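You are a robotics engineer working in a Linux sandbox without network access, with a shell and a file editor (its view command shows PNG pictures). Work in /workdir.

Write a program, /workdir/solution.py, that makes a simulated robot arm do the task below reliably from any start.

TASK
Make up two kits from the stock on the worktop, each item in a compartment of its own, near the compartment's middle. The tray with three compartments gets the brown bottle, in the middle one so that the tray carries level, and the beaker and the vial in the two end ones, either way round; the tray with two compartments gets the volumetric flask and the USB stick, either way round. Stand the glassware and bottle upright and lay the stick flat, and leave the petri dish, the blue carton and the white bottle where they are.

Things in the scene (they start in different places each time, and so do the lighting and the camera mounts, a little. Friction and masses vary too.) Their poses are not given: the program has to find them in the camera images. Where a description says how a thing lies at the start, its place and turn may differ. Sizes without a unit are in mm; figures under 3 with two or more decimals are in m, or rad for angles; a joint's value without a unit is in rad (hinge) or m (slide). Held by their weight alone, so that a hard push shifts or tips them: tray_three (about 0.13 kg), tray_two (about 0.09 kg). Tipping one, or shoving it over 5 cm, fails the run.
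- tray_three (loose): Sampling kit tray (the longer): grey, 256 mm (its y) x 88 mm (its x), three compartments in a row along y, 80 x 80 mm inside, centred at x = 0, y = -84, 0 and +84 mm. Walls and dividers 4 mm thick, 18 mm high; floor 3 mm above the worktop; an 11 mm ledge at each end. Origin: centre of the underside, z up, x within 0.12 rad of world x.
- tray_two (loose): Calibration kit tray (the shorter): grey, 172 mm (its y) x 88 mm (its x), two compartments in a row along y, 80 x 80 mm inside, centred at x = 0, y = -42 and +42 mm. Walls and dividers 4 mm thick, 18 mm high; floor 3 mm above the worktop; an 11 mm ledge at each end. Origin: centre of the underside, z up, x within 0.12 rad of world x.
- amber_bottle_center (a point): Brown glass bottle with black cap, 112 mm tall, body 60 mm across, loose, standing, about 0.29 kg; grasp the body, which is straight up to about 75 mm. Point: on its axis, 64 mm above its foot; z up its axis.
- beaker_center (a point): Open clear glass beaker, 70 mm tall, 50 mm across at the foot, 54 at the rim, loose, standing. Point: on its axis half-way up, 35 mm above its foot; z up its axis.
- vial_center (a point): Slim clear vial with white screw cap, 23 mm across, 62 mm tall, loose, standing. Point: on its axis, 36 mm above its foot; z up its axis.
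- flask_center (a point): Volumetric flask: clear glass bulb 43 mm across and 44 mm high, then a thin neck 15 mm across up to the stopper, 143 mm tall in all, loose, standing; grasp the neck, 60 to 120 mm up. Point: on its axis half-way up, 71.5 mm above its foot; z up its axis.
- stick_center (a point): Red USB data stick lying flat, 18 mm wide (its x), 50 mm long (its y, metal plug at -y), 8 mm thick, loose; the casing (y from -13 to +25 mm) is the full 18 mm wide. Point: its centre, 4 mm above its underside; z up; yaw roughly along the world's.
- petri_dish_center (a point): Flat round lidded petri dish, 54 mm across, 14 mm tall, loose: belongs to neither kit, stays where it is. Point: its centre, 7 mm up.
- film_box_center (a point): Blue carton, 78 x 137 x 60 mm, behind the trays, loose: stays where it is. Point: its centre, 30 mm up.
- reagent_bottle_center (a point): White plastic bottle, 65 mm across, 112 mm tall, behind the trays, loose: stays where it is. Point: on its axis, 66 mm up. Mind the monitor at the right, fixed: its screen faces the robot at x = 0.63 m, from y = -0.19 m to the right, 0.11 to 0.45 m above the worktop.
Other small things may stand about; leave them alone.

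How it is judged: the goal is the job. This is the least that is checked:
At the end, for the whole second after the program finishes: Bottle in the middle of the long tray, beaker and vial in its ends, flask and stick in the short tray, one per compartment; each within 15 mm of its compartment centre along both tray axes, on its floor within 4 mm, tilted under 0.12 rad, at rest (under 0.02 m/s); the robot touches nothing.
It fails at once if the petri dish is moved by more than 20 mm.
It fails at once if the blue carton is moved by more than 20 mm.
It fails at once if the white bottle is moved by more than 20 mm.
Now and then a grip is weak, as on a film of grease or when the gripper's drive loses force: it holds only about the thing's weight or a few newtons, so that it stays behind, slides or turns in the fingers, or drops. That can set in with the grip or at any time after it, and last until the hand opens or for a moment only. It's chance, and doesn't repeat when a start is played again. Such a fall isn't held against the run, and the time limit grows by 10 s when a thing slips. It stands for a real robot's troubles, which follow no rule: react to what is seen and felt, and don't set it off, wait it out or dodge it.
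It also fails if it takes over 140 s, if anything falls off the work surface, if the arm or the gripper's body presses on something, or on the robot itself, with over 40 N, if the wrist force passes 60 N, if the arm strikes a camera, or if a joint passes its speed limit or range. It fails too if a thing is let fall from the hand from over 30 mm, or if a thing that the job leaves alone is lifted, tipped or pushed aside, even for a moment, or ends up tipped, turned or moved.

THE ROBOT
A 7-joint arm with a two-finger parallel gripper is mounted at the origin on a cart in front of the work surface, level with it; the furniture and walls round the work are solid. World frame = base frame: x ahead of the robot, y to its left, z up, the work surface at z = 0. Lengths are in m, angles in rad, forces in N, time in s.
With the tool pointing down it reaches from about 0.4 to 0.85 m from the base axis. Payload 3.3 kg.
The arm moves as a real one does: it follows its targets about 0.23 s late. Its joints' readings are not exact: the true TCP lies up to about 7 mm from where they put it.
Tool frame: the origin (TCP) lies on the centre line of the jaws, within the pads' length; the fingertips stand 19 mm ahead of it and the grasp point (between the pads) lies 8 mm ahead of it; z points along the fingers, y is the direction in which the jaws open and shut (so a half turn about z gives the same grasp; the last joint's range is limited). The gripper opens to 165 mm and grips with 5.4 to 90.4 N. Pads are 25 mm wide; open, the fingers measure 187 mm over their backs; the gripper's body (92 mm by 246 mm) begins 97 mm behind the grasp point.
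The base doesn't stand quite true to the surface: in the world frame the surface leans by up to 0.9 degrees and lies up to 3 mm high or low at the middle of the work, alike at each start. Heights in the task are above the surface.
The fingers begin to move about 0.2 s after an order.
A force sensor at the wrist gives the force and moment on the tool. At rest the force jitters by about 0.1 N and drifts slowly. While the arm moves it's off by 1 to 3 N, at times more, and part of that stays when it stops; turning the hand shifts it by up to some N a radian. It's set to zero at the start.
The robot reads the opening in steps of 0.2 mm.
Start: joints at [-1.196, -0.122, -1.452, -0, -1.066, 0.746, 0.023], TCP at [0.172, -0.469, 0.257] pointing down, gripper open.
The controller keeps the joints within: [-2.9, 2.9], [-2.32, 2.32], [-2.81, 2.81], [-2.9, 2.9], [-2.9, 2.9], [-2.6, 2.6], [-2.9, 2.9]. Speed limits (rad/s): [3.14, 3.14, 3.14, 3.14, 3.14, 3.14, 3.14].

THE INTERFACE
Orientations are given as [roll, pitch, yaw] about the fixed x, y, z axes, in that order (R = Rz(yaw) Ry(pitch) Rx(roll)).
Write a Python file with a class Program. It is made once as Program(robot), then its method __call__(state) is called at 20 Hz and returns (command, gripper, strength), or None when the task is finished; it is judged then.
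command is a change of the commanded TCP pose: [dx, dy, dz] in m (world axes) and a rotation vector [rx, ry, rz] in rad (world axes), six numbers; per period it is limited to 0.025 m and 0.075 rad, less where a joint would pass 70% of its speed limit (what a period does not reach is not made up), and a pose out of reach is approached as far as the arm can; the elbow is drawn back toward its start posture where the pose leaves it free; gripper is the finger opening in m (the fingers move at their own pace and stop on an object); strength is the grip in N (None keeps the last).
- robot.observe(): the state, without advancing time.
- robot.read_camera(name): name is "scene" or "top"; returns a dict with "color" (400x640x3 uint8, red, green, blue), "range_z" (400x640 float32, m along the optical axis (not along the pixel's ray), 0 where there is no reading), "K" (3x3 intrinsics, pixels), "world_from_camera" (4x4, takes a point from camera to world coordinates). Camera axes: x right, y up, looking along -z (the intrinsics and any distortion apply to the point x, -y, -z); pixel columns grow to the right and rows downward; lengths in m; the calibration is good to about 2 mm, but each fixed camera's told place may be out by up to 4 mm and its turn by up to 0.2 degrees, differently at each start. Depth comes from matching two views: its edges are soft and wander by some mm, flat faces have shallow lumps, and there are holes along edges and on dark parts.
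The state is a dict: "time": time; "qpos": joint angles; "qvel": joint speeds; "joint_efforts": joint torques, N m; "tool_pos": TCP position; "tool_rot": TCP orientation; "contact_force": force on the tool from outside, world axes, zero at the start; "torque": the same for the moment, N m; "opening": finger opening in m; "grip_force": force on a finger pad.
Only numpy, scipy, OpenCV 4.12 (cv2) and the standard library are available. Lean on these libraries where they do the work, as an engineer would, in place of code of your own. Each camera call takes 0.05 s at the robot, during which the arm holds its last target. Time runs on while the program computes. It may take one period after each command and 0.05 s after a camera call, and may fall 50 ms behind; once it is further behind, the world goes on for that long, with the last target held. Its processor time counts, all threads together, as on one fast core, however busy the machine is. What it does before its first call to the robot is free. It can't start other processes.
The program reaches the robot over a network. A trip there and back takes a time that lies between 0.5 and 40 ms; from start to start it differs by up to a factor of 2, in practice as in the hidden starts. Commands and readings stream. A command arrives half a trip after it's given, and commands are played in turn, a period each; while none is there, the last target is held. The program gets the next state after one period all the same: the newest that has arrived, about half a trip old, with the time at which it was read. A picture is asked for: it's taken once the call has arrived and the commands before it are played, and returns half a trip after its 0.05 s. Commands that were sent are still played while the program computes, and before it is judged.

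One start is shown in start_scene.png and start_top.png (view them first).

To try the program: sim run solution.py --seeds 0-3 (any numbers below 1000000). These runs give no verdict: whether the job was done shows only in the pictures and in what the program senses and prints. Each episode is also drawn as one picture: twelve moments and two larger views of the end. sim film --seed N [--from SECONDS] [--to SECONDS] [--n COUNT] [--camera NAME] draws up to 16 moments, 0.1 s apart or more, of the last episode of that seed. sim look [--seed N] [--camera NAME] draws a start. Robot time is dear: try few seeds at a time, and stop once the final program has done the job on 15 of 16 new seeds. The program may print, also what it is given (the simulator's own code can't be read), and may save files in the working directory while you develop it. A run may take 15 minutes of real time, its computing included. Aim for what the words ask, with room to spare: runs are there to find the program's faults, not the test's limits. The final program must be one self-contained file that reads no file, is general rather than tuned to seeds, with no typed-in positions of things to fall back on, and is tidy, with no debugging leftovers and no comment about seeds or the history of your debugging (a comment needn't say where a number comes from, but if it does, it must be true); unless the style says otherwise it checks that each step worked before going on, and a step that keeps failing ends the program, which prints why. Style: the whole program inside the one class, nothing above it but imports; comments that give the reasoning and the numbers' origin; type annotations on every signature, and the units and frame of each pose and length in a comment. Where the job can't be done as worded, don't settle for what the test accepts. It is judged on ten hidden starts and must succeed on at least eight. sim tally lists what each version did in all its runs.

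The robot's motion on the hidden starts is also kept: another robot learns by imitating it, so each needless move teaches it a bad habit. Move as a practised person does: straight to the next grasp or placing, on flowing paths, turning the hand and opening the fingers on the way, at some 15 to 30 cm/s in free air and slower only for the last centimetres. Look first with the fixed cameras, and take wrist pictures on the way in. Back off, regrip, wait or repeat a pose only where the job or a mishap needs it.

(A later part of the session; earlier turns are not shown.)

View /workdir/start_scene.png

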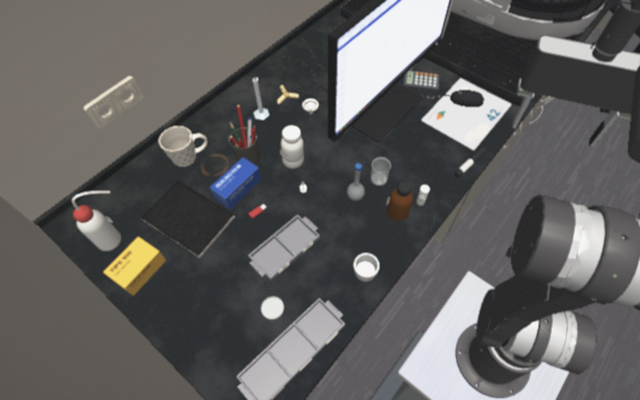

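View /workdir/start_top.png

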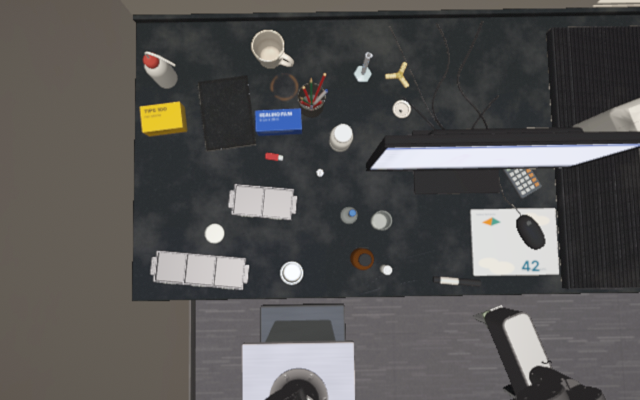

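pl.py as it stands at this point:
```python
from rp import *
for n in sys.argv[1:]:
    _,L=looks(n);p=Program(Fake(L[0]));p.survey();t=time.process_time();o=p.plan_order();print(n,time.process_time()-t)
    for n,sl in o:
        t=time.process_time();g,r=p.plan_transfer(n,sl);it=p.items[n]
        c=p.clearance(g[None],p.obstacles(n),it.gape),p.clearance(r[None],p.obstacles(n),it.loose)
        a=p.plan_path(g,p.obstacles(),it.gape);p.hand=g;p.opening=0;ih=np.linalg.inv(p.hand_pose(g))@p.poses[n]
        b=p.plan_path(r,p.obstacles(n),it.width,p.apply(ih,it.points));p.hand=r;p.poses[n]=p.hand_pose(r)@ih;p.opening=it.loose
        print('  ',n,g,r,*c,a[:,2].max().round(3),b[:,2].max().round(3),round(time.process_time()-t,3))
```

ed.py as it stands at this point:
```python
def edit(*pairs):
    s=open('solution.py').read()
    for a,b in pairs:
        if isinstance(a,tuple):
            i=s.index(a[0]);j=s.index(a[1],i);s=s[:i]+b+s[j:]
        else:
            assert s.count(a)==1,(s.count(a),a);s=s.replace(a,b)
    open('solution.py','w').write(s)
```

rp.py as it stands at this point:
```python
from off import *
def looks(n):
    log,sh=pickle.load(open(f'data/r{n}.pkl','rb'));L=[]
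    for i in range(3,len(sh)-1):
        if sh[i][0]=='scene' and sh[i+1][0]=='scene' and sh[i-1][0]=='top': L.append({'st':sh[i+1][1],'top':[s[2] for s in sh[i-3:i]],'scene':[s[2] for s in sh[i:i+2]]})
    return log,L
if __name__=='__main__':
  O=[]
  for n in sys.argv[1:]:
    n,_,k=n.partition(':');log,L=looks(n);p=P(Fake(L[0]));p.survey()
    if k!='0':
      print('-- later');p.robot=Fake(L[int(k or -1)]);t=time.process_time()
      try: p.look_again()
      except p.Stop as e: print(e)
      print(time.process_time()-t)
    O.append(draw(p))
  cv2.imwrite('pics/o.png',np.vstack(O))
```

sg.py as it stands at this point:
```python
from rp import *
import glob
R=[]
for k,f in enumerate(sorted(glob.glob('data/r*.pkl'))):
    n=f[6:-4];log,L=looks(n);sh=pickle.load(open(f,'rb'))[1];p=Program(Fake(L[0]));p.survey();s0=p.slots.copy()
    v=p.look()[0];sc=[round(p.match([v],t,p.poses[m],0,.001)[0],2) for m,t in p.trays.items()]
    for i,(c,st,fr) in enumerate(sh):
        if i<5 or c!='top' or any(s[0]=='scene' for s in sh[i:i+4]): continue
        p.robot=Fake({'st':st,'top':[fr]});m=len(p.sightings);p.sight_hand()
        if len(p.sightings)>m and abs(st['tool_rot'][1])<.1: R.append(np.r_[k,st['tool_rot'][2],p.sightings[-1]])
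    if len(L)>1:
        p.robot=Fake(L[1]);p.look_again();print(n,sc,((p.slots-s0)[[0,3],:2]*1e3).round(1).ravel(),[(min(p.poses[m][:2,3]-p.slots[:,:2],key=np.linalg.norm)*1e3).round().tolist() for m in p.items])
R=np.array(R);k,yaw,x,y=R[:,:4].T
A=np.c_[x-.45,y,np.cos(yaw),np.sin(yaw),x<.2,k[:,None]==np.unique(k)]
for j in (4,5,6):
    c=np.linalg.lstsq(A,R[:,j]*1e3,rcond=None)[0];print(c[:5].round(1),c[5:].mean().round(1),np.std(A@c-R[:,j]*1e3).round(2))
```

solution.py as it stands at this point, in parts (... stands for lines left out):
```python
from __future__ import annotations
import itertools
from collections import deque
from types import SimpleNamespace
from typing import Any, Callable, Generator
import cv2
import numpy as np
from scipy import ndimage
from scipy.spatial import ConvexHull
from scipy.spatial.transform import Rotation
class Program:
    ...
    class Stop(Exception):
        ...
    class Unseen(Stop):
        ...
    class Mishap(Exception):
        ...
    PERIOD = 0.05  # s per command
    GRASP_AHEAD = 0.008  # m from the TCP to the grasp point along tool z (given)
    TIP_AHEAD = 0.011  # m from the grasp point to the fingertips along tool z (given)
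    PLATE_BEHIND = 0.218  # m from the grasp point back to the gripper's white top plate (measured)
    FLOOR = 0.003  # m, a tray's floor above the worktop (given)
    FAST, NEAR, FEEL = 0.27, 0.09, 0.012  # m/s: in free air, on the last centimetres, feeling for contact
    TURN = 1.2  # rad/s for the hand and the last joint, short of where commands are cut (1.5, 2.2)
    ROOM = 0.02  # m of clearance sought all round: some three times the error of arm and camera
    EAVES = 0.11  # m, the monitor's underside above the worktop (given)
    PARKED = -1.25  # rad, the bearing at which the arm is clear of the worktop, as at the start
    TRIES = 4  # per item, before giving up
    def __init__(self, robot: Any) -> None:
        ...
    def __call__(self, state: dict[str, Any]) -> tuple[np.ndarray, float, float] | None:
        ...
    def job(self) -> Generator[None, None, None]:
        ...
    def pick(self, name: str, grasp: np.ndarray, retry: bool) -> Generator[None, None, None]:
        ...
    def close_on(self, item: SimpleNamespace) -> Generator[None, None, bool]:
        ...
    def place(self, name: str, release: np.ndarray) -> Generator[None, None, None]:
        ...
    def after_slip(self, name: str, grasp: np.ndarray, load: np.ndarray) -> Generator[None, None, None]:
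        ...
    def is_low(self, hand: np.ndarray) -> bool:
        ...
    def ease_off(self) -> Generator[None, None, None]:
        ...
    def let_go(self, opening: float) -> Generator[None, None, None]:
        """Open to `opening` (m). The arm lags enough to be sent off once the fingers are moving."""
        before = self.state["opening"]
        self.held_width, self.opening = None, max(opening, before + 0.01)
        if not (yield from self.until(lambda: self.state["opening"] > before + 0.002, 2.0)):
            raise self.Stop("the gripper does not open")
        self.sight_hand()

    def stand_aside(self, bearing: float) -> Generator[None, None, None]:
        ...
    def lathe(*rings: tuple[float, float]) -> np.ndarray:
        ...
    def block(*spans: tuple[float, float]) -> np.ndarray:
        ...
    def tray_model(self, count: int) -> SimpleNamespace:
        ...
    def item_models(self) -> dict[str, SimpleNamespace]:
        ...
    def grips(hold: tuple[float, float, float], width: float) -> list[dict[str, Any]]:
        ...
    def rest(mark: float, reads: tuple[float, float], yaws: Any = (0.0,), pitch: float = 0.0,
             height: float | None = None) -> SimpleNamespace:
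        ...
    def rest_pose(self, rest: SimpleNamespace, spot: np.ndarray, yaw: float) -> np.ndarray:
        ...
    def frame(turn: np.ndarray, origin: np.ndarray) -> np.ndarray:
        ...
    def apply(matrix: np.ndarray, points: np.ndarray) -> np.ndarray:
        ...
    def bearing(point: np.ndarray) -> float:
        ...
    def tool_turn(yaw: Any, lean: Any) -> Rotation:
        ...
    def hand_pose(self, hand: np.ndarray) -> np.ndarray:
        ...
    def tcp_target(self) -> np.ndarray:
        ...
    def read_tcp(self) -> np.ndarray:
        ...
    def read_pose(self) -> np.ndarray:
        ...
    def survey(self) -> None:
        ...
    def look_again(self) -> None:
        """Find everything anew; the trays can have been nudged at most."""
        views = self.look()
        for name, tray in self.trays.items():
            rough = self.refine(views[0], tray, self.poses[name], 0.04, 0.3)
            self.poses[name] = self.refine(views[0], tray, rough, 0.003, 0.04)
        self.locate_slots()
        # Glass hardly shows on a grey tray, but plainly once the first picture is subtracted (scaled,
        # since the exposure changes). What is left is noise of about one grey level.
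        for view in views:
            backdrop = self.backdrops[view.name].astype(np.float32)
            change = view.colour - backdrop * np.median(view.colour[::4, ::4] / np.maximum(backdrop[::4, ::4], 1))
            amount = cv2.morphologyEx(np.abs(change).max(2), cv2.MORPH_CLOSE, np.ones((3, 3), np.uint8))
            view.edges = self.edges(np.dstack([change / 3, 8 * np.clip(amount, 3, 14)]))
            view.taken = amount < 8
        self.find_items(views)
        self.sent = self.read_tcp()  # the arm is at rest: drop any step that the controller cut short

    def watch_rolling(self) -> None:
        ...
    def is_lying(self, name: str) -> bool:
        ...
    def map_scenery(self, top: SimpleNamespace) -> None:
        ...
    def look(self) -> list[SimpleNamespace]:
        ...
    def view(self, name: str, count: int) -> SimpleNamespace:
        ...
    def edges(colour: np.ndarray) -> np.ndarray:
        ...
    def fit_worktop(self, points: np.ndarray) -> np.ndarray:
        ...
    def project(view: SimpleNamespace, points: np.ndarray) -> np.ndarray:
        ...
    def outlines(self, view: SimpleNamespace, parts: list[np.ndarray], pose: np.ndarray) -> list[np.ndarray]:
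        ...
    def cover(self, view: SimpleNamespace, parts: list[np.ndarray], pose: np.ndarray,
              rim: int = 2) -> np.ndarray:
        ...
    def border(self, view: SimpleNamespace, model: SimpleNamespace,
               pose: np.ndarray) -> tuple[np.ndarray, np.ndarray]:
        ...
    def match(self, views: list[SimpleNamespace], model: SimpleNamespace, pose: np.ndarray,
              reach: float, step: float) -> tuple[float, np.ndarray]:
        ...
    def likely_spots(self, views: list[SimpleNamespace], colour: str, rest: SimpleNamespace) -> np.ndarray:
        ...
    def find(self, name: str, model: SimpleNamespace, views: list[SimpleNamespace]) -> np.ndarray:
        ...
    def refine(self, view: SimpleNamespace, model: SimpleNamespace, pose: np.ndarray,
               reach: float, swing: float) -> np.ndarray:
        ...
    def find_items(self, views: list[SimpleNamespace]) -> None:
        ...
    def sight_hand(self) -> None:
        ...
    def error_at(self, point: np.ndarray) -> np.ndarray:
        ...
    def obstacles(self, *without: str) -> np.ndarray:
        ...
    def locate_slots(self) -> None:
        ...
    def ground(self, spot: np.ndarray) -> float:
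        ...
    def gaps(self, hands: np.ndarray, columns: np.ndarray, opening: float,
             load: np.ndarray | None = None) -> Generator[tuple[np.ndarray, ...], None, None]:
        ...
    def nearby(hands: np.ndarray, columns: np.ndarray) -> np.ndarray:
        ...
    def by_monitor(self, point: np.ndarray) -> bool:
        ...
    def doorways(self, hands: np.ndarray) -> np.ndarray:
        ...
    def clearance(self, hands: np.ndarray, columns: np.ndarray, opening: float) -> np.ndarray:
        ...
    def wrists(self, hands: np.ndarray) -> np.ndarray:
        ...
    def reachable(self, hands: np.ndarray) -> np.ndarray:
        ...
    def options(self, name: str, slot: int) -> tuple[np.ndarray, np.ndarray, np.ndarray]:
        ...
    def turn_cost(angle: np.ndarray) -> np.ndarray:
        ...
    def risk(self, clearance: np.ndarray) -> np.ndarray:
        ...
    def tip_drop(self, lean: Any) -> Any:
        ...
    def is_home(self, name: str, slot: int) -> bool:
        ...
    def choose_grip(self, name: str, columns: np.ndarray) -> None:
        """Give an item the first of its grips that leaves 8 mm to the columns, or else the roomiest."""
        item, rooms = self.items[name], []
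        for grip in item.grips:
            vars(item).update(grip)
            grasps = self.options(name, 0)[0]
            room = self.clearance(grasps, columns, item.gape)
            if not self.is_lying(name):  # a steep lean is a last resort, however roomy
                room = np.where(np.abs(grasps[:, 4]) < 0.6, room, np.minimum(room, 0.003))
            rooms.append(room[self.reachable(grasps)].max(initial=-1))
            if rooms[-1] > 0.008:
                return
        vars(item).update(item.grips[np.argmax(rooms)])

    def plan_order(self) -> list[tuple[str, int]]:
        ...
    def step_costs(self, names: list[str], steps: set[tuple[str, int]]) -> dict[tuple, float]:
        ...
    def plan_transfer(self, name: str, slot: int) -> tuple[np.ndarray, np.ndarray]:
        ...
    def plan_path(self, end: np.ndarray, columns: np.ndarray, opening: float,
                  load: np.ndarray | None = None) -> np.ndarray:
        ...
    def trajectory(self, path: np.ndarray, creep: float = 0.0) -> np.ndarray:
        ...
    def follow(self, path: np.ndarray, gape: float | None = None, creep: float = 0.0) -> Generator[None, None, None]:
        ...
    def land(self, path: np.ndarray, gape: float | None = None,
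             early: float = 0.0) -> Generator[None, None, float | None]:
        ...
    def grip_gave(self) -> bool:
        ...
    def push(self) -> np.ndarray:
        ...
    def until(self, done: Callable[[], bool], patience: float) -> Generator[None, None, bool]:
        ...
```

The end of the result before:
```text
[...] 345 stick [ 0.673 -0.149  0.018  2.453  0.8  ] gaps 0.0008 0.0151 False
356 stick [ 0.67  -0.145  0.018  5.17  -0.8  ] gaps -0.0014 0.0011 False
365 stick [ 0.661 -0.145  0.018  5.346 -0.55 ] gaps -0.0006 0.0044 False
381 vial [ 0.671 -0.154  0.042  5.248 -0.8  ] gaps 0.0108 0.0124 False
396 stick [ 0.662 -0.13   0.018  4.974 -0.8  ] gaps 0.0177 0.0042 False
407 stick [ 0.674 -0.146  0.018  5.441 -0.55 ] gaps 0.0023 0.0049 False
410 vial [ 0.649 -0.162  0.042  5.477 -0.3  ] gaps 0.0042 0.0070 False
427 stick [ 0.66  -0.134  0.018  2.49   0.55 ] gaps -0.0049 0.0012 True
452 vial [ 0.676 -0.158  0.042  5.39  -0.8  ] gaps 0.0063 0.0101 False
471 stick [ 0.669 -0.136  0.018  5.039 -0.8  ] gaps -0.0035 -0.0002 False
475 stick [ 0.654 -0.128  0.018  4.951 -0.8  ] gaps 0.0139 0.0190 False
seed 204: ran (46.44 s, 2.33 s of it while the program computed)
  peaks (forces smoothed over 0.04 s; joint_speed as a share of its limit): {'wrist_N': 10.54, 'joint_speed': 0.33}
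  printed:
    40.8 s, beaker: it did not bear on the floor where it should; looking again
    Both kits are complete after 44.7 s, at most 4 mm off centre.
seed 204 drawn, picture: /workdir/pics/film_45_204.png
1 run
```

```bash
cd /workdir; for s in 300-303 304-307; do sim run solution.py --seeds $s | grep -v -e drawn -e printed; done
```

```text
seed 300: ran (41.51 s, 2.09 s of it while the program computed)
  peaks (forces smoothed over 0.04 s; joint_speed as a share of its limit): {'wrist_N': 10.27, 'joint_speed': 0.38}
    Both kits are complete after 39.7 s, at most 4 mm off centre.
seed 301: ran (40.94 s, 1.93 s of it while the program computed)
  peaks (forces smoothed over 0.04 s; joint_speed as a share of its limit): {'wrist_N': 8.86, 'joint_speed': 0.26}
    Both kits are complete after 39.2 s, at most 4 mm off centre.
seed 302: ran (48.72 s, 2.54 s of it while the program computed)
  peaks (forces smoothed over 0.04 s; joint_speed as a share of its limit): {'wrist_N': 9.19, 'joint_speed': 0.26}
    27.2 s, bottle: it slipped from the fingers; looking again
    Both kits are complete after 47.0 s, at most 4 mm off centre.
seed 303: ran (43.94 s, 1.72 s of it while the program computed)
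  peaks (forces smoothed over 0.04 s; joint_speed as a share of its limit): {'wrist_N': 8.65, 'joint_speed': 0.24}
    Both kits are complete after 42.3 s, at most 3 mm off centre.
4 run
seed 304: ran (44.14 s, 1.93 s of it while the program computed)
  peaks (forces smoothed over 0.04 s; joint_speed as a share of its limit): {'wrist_N': 9.02, 'joint_speed': 0.38}
    Both kits are complete after 42.4 s, at most 6 mm off centre.
seed 305: ran (41.67 s, 1.94 s of it while the program computed)
  peaks (forces smoothed over 0.04 s; joint_speed as a share of its limit): {'wrist_N': 8.05, 'joint_speed': 0.26}
    Both kits are complete after 39.9 s, at most 5 mm off centre.
seed 306: ran (45.6 s, 1.92 s of it while the program computed)
  peaks (forces smoothed over 0.04 s; joint_speed as a share of its limit): {'wrist_N': 12.42, 'joint_speed': 0.24}
    Both kits are complete after 43.8 s, at most 3 mm off centre.
seed 307: ran (48.89 s, 2.53 s of it while the program computed)
  peaks (forces smoothed over 0.04 s; joint_speed as a share of its limit): {'wrist_N': 10.49, 'joint_speed': 0.31}
    31.2 s, flask: it did not bear on the floor where it should; looking again
    Both kits are complete after 47.1 s, at most 3 mm off centre.
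4 run
```

```bash
cd /workdir; for s in 308-311 312-315; do sim run solution.py --seeds $s | grep -v -e drawn -e printed; done; sim tally | tail -4
python3 - <<'E'
import cv2,glob,numpy as np
I=[cv2.imread(glob.glob(f'pics/film_*_{s}.png')[0])[780:1125,660:1000] for s in range(300,316)]
cv2.imwrite('pics/o.png',cv2.resize(np.vstack([np.hstack(I[k:k+4]) for k in range(0,16,4)]),None,fx=1.4,fy=1.4,interpolation=2))
E
```

View /workdir/pics/o.png

```text
seed 308: ran (43.68 s, 1.96 s of it while the program computed)
  peaks (forces smoothed over 0.04 s; joint_speed as a share of its limit): {'wrist_N': 11.2, 'joint_speed': 0.24}
    Both kits are complete after 41.9 s, at most 4 mm off centre.
seed 309: ran (46.29 s, 1.83 s of it while the program computed)
  peaks (forces smoothed over 0.04 s; joint_speed as a share of its limit): {'wrist_N': 8.12, 'joint_speed': 0.27}
    Both kits are complete after 44.6 s, at most 2 mm off centre.
seed 310: ran (49.05 s, 2.51 s of it while the program computed)
  peaks (forces smoothed over 0.04 s; joint_speed as a share of its limit): {'wrist_N': 10.32, 'joint_speed': 0.25}
    27.5 s, vial: it slipped from the fingers; looking again
    Both kits are complete after 47.3 s, at most 4 mm off centre.
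seed 311: ran (55.11 s, 2.52 s of it while the program computed)
  peaks (forces smoothed over 0.04 s; joint_speed as a share of its limit): {'wrist_N': 9.1, 'joint_speed': 0.34}
    16.9 s, stick: it slipped from the fingers; looking again
    Both kits are complete after 53.4 s, at most 5 mm off centre.
4 run
seed 312: ran (42.83 s, 1.73 s of it while the program computed)
  peaks (forces smoothed over 0.04 s; joint_speed as a share of its limit): {'wrist_N': 10.15, 'joint_speed': 0.34}
    Both kits are complete after 41.1 s, at most 5 mm off centre.
seed 313: ran (69.06 s, 2.99 s of it while the program computed)
  peaks (forces smoothed over 0.04 s; joint_speed as a share of its limit): {'wrist_N': 17.78, 'joint_speed': 0.38}
    Stopped: there is no room for the hand to move the stick
seed 314: ran (42.31 s, 2.06 s of it while the program computed)
  peaks (forces smoothed over 0.04 s; joint_speed as a share of its limit): {'wrist_N': 7.91, 'joint_speed': 0.3}
    Both kits are complete after 40.5 s, at most 4 mm off centre.
seed 315: ran (42.4 s, 1.93 s of it while the program computed)
  peaks (forces smoothed over 0.04 s; joint_speed as a share of its limit): {'wrist_N': 9.5, 'joint_speed': 0.37}
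    Both kits are complete after 40.6 s, at most 6 mm off centre.
4 run
version 15, dev.py: 1 runs, on seeds 106; peak wrist force 8 N, highest fall 0 mm, largest shift of a thing to be left alone 0 mm
version 16, solution.py: 8 runs, on seeds 200-207; peak wrist force 24 N, highest fall 13 mm, largest shift of a thing to be left alone 0 mm
version 17, s1.py: 1 runs, on seeds 200; peak wrist force 0 N, highest fall 0 mm, largest shift of a thing to be left alone 0 mm
version 18, solution.py as it stands: 17 runs, on seeds 204,300-315; peak wrist force 18 N, highest fall 98 mm, largest shift of a thing to be left alone 0 mm
```

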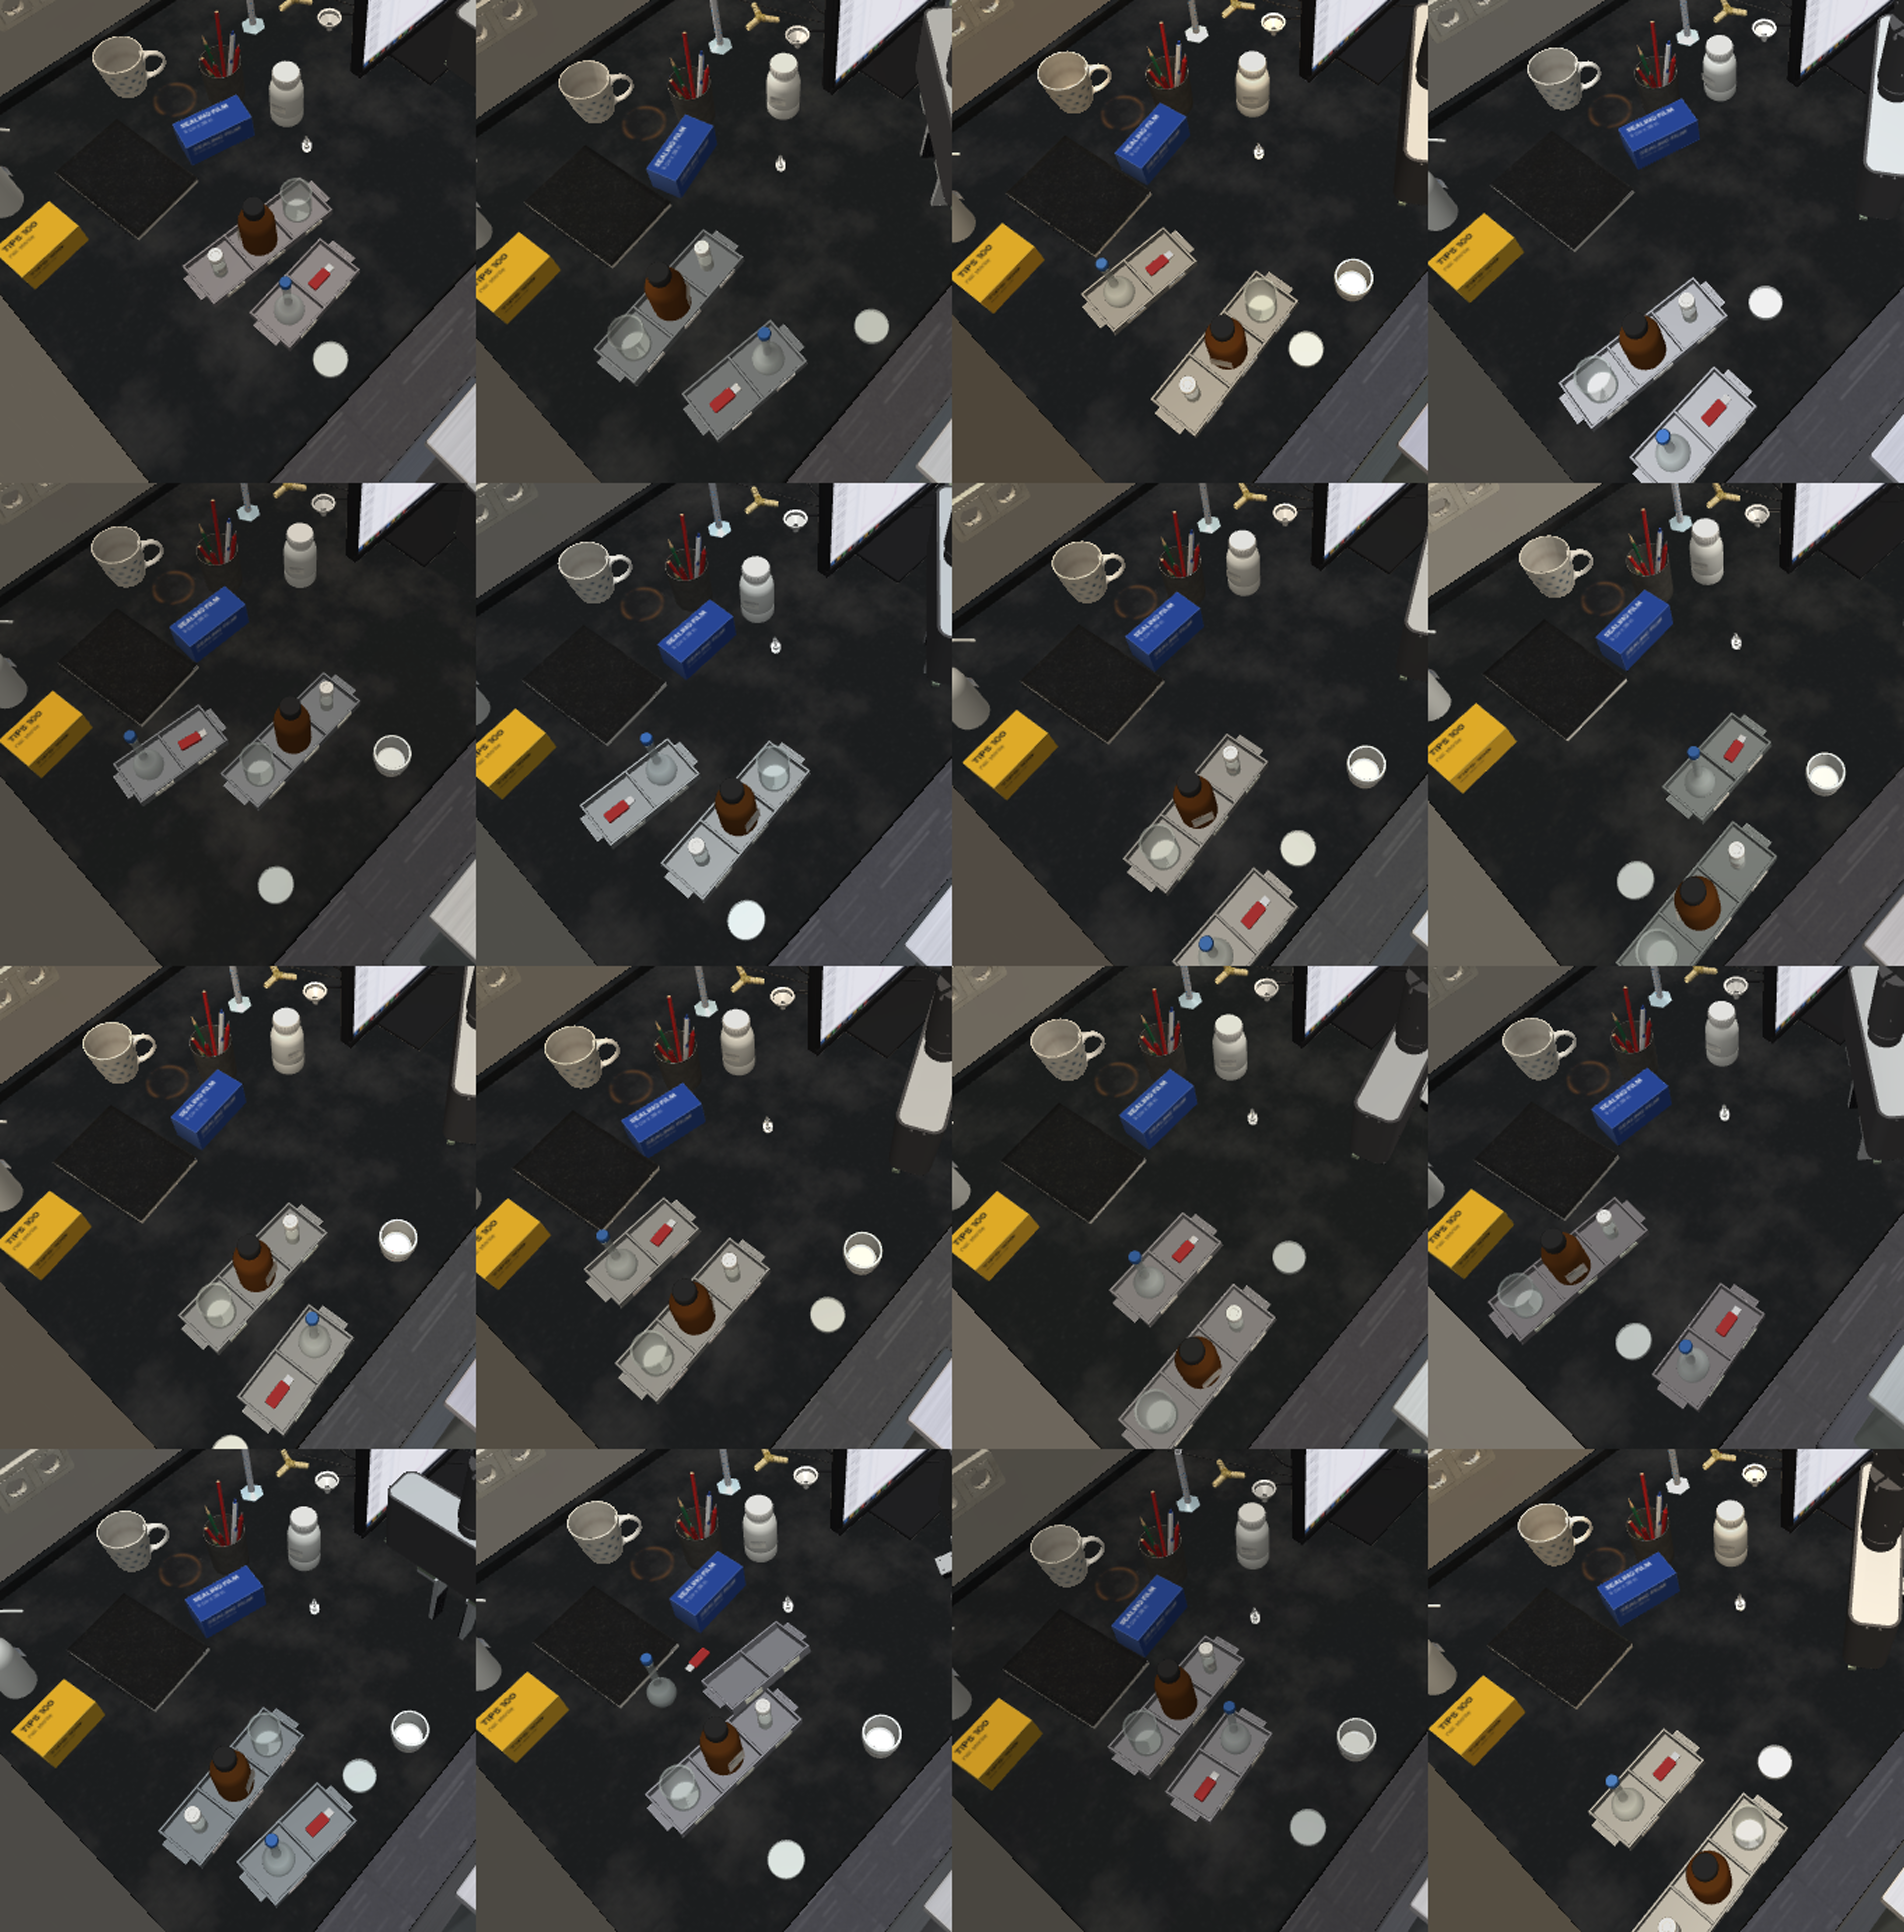

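```bash
cd /workdir; cp pics/film_*_313.png pics/o.png; sim film --seed 313 --from 0 --to 45 --n 16 | awk '{print $2}' | xargs -I{} cp {} pics/o2.png; cat solution.py tail.txt > s1.py; printf '    def job(s):\n        s.survey();return;yield\n' >> s1.py; n=$(sim run s1.py --seeds 313 | grep -o 'file [0-9]*' | cut -d' ' -f2); python3 pl.py $n
```

View /workdir/pics/o2.png

```text
21771 0.3669561399999999
   vial [ 0.361  -0.2885  0.042   1.2316  0.    ] [0.5144 0.1215 0.045  1.2316 0.    ] [0.02] [0.016] 0.248 0.199 0.013
   bottle [ 0.541  -0.257   0.056   0.2892  0.    ] [0.5165 0.2055 0.059  0.9175 0.    ] [0.02] [0.02] 0.148 0.171 0.021
   beaker [ 0.4645 -0.1705  0.048   1.3887  0.3   ] [0.5186 0.2895 0.051  2.017  0.3   ] [0.02] [0.0188] 0.152 0.208 0.016
   stick [ 0.6221 -0.1538  0.0177  2.6507  0.55  ] [0.6416 0.1371 0.0207 4.7624 0.55  ] [0.02] [0.0035] 0.155 0.233 0.031
   flask [ 0.4285 -0.2435  0.095   4.7624  0.    ] [0.6374 0.2209 0.098  4.7624 0.    ] [0.02] [0.02] 0.187 0.158 0.024
```

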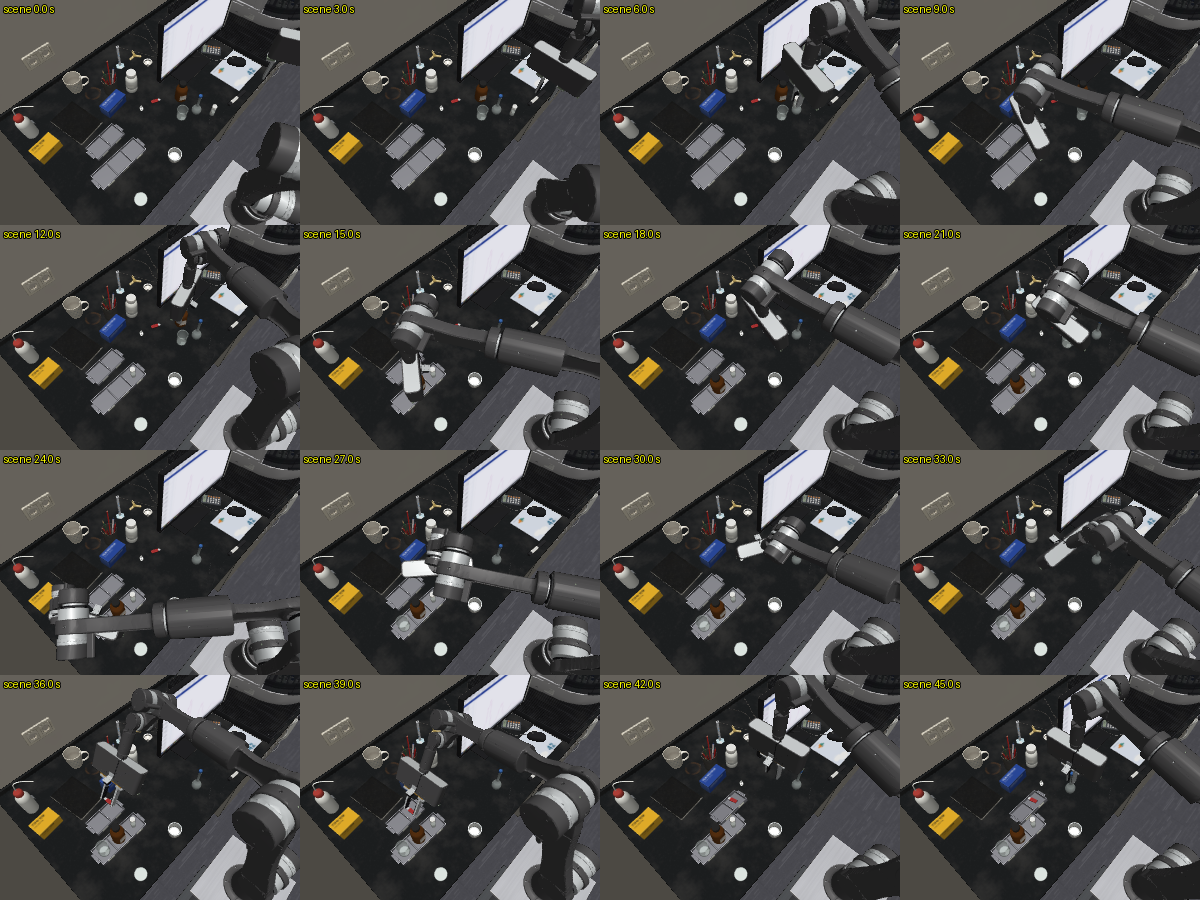

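```bash
cd /workdir; python3 - <<'E'
from ed import edit
edit(("max(opening, before + 0.01)","max(opening, before + 0.003)"),
(("            if not self.is_lying(name):  # a steep","            rooms.append"),'''            # However roomy, a steep lean is a last resort; so is any lean that has to fit the
            # fingers into a compartment at the stick's ends.
            if not self.is_lying(name):
                easy = np.abs(grasps[:, 4]) < (0.1 if item.endwise else 0.6)
                room = np.where(easy, room, np.minimum(room, 0.003))
'''),
("rough, 0.003, 0.04)\n","""rough, 0.003, 0.04)
            if self.match(views[:1], tray, self.poses[name], 0.0, 0.001)[0] < 0.5:  # in place it scores 0.6 or more
                raise self.Unseen(f"the {name} is no longer where it was")
"""))
E
python3 pl.py 21771 27495 26142 | grep stick; python3 - <<'E'
from rp import *
import glob
S=[]
for f in glob.glob('data/r*.pkl'):
    try: _,L=looks(f[6:-4])
    except Exception: continue
    if len(L)<2: continue
    p=Program(Fake(L[0]));p.survey();p.robot=Fake(L[-1]);p.look_again();v=p.look()[0]
    S+=[round(p.match([v],t,p.poses[m],0,.001)[0],2) for m,t in p.trays.items()]
print(sorted(S))
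E
sim run solution.py --seeds 313; sim run solution.py --seeds 17
```

```text
   stick [ 0.6221 -0.1538  0.0177  2.6507  0.55  ] [0.6416 0.1371 0.0207 4.7624 0.55  ] [0.02] [0.0035] 0.155 0.233 0.027
   stick [ 0.547  -0.2715  0.0128  0.1963  0.    ] [0.4895 0.0865 0.0158 0.9675 0.    ] [0.0186] [0.0061] 0.182 0.128 0.022
   stick [ 0.5545 -0.2748  0.016   2.7471  0.3   ] [0.5391 0.3227 0.019  3.0791 0.3   ] [0.0057] [0.012] 0.182 0.204 0.085
[0.75, 0.76, 0.77, 0.77, 0.77, 0.78, 0.78, 0.78, 0.78, 0.78, 0.79, 0.79, 0.79, 0.79, 0.79, 0.8, 0.8, 0.8, 0.8, 0.8, 0.8, 0.81, 0.81, 0.81, 0.82, 0.82, 0.82, 0.82, 0.83, 0.83, 0.85, 0.85, 0.85, 0.86]
seed 313: ran (52.62 s, 1.54 s of it while the program computed)
  peaks (forces smoothed over 0.04 s; joint_speed as a share of its limit): {'wrist_N': 14.31, 'joint_speed': 0.38}
  printed:
    Both kits are complete after 50.9 s, at most 5 mm off centre.
seed 313 drawn, picture: /workdir/pics/film_63_313.png
1 run
seed 17: ran (49.47 s, 1.88 s of it while the program computed)
  peaks (forces smoothed over 0.04 s; joint_speed as a share of its limit): {'wrist_N': 10.76, 'joint_speed': 0.32}
  printed:
    Both kits are complete after 47.7 s, at most 4 mm off centre.
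seed 17 drawn, picture: /workdir/pics/film_64_17.png
1 run
```

```bash
cd /workdir; for s in 400-403 404-407 408-411 412-415; do sim run solution.py --seeds $s | grep -v -e drawn -e printed; done; sim tally | tail -1
python3 - <<'E'
import cv2,glob,numpy as np
I=[cv2.imread(glob.glob(f'pics/film_*_{s}.png')[0])[780:1040,80:420] for s in range(400,416)]
cv2.imwrite('pics/o.png',cv2.resize(np.vstack([np.hstack(I[k:k+4]) for k in range(0,16,4)]),None,fx=1.45,fy=1.45,interpolation=2))
E
```

View /workdir/pics/o.png

```text
seed 400: ran (42.67 s, 1.93 s of it while the program computed)
  peaks (forces smoothed over 0.04 s; joint_speed as a share of its limit): {'wrist_N': 9.1, 'joint_speed': 0.26}
    Both kits are complete after 40.9 s, at most 3 mm off centre.
seed 401: ran (43.47 s, 1.7 s of it while the program computed)
  peaks (forces smoothed over 0.04 s; joint_speed as a share of its limit): {'wrist_N': 8.83, 'joint_speed': 0.34}
    Both kits are complete after 41.7 s, at most 3 mm off centre.
seed 402: ran (58.51 s, 4.63 s of it while the program computed)
  peaks (forces smoothed over 0.04 s; joint_speed as a share of its limit): {'wrist_N': 11.32, 'joint_speed': 0.26}
    5.6 s, vial: it slipped from the fingers; looking again
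    16.6 s, vial: it did not bear on the floor where it should; looking again
    Both kits are complete after 56.7 s, at most 4 mm off centre.
seed 403: ran (16.17 s, 1.57 s of it while the program computed)
  peaks (forces smoothed over 0.04 s; joint_speed as a share of its limit): {'wrist_N': 10.5, 'joint_speed': 0.23}
    Stopped: there is no room for the hand to move the stick
4 run
seed 404: ran (51.68 s, 3.93 s of it while the program computed)
  peaks (forces smoothed over 0.04 s; joint_speed as a share of its limit): {'wrist_N': 8.67, 'joint_speed': 0.24}
    5.6 s, flask: it slipped from the fingers; looking again
    Both kits are complete after 49.2 s, at most 7 mm off centre.
seed 405: ran (40.13 s, 1.82 s of it while the program computed)
  peaks (forces smoothed over 0.04 s; joint_speed as a share of its limit): {'wrist_N': 11.07, 'joint_speed': 0.19}
    Both kits are complete after 38.5 s, at most 5 mm off centre.
seed 406: ran (40.87 s, 1.96 s of it while the program computed)
  peaks (forces smoothed over 0.04 s; joint_speed as a share of its limit): {'wrist_N': 10.5, 'joint_speed': 0.36}
    Both kits are complete after 39.1 s, at most 5 mm off centre.
seed 407: ran (43.04 s, 1.64 s of it while the program computed)
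  peaks (forces smoothed over 0.04 s; joint_speed as a share of its limit): {'wrist_N': 10.78, 'joint_speed': 0.39}
    Both kits are complete after 41.4 s, at most 4 mm off centre.
4 run
seed 408: ran (41.83 s, 1.79 s of it while the program computed)
  peaks (forces smoothed over 0.04 s; joint_speed as a share of its limit): {'wrist_N': 9.52, 'joint_speed': 0.39}
    Both kits are complete after 40.1 s, at most 5 mm off centre.
seed 409: ran (42.08 s, 1.83 s of it while the program computed)
  peaks (forces smoothed over 0.04 s; joint_speed as a share of its limit): {'wrist_N': 10.32, 'joint_speed': 0.39}
    Both kits are complete after 40.4 s, at most 5 mm off centre.
seed 410: ran (43.75 s, 1.93 s of it while the program computed)
  peaks (forces smoothed over 0.04 s; joint_speed as a share of its limit): {'wrist_N': 9.13, 'joint_speed': 0.3}
    Both kits are complete after 42.0 s, at most 5 mm off centre.
seed 411: ran (45.01 s, 1.9 s of it while the program computed)
  peaks (forces smoothed over 0.04 s; joint_speed as a share of its limit): {'wrist_N': 10.22, 'joint_speed': 0.4}
    Both kits are complete after 43.3 s, at most 4 mm off centre.
4 run
seed 412: ran (44.33 s, 2.08 s of it while the program computed)
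  peaks (forces smoothed over 0.04 s; joint_speed as a share of its limit): {'wrist_N': 10.08, 'joint_speed': 0.25}
    Both kits are complete after 42.5 s, at most 6 mm off centre.
seed 413: ran (40.97 s, 2.07 s of it while the program computed)
  peaks (forces smoothed over 0.04 s; joint_speed as a share of its limit): {'wrist_N': 12.65, 'joint_speed': 0.24}
    Both kits are complete after 39.1 s, at most 4 mm off centre.
seed 414: ran (48.28 s, 2.73 s of it while the program computed)
  peaks (forces smoothed over 0.04 s; joint_speed as a share of its limit): {'wrist_N': 10.03, 'joint_speed': 0.39}
    27.5 s, flask: it slipped from the fingers; looking again
    Both kits are complete after 46.6 s, at most 5 mm off centre.
seed 415: ran (45.0 s, 2.19 s of it while the program computed)
  peaks (forces smoothed over 0.04 s; joint_speed as a share of its limit): {'wrist_N': 8.56, 'joint_speed': 0.22}
    Both kits are complete after 43.2 s, at most 3 mm off centre.
4 run
version 20, solution.py as it stands: 18 runs, on seeds 17,313,400-415; peak wrist force 14 N, highest fall 0 mm, largest shift of a thing to be left alone 0 mm
```

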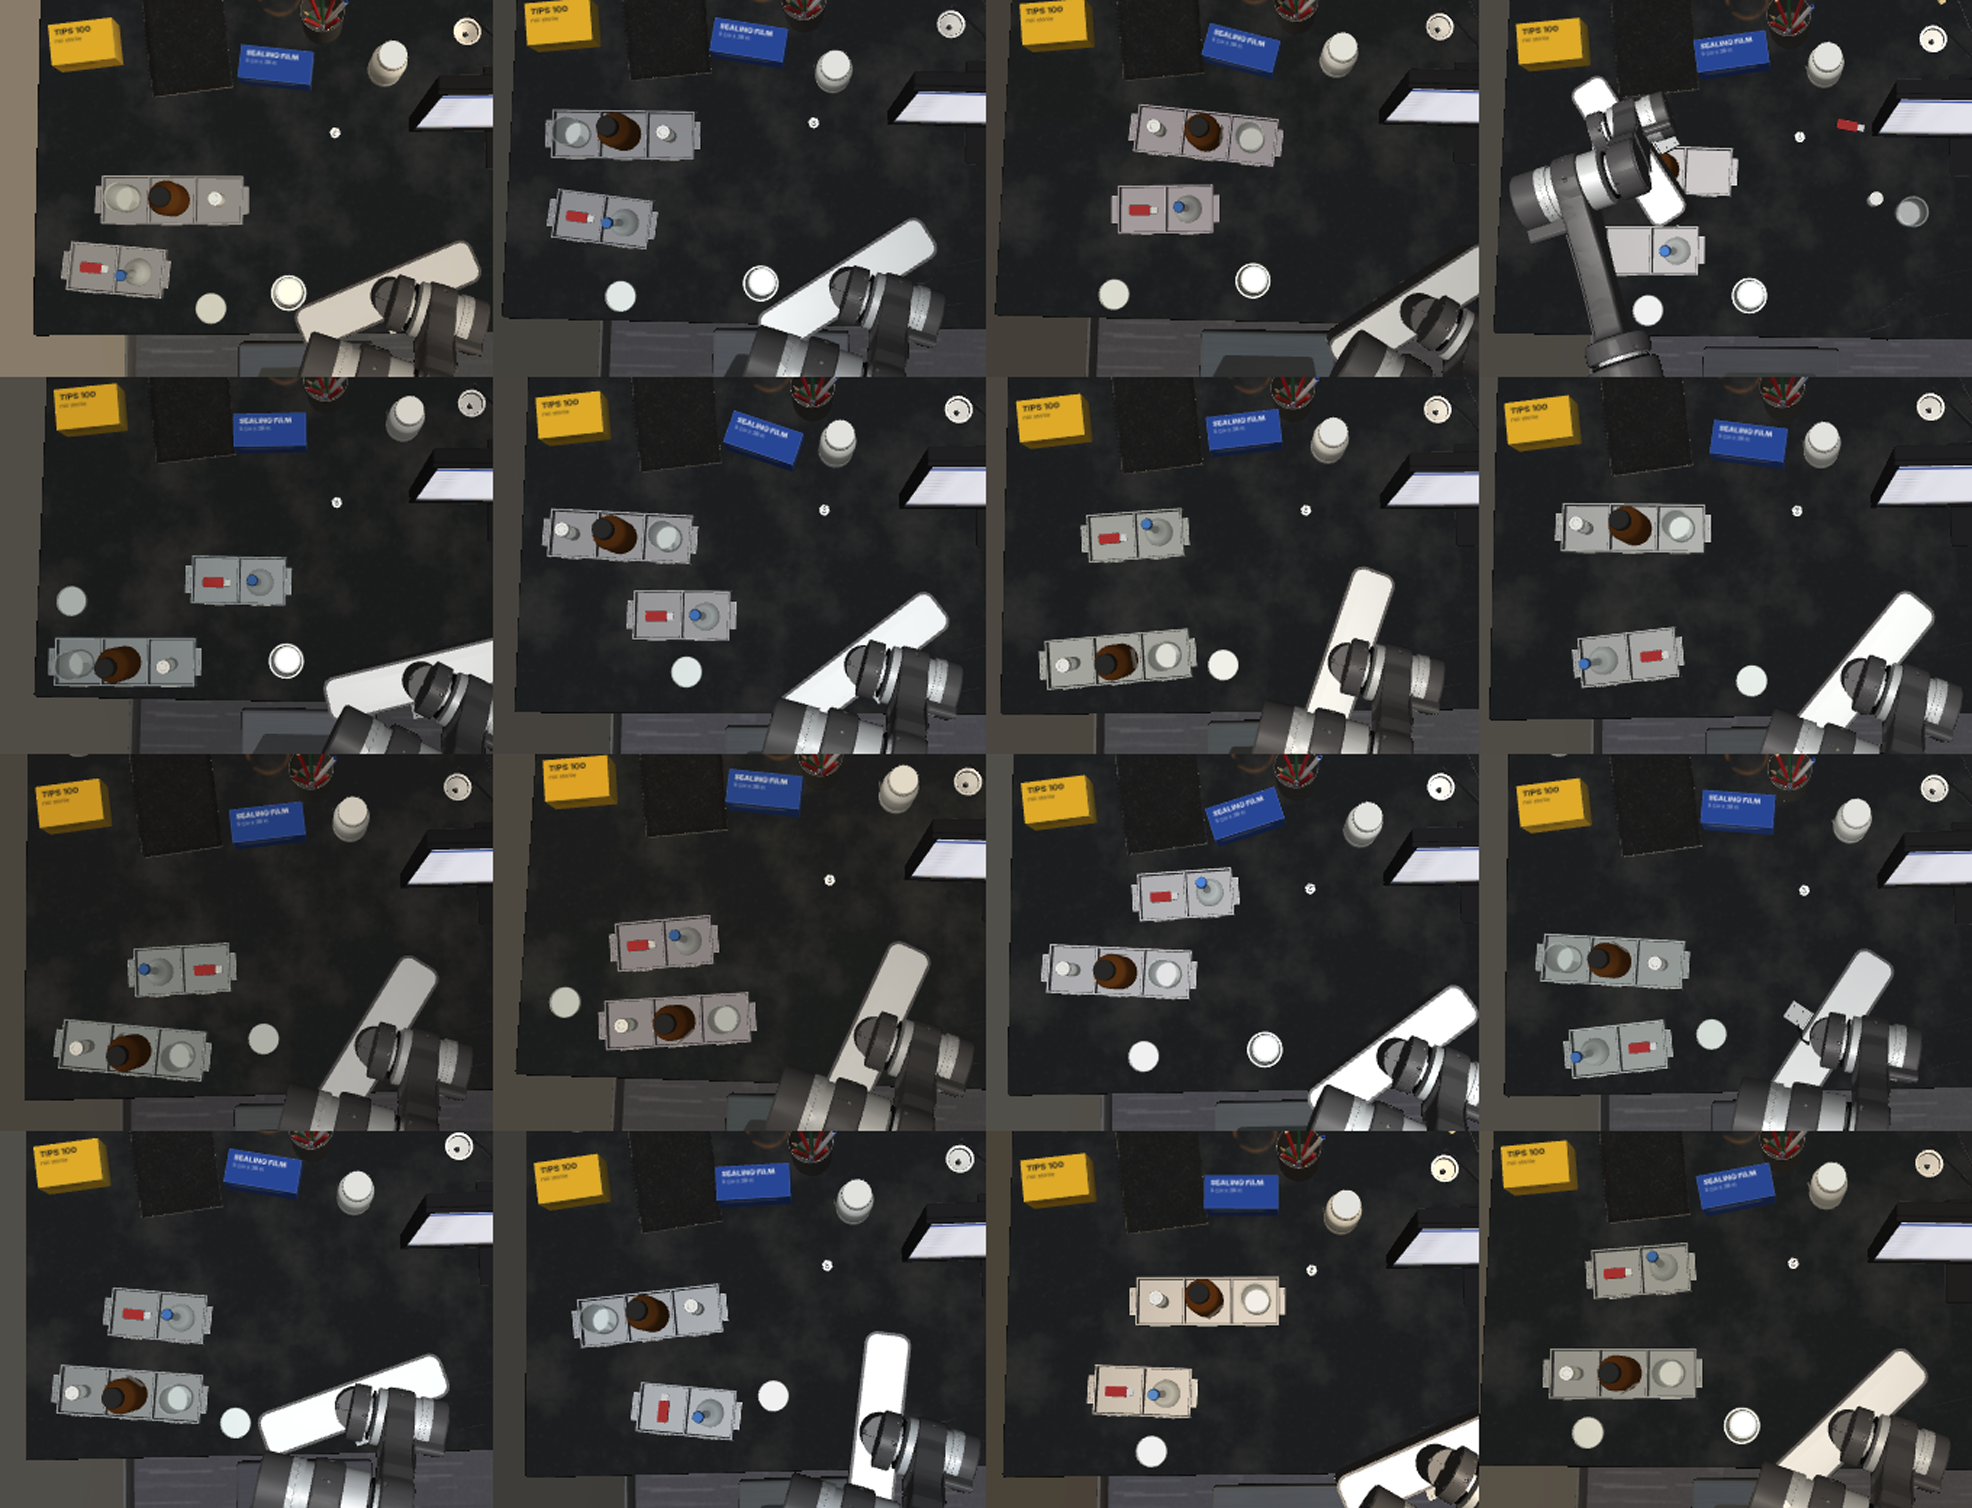

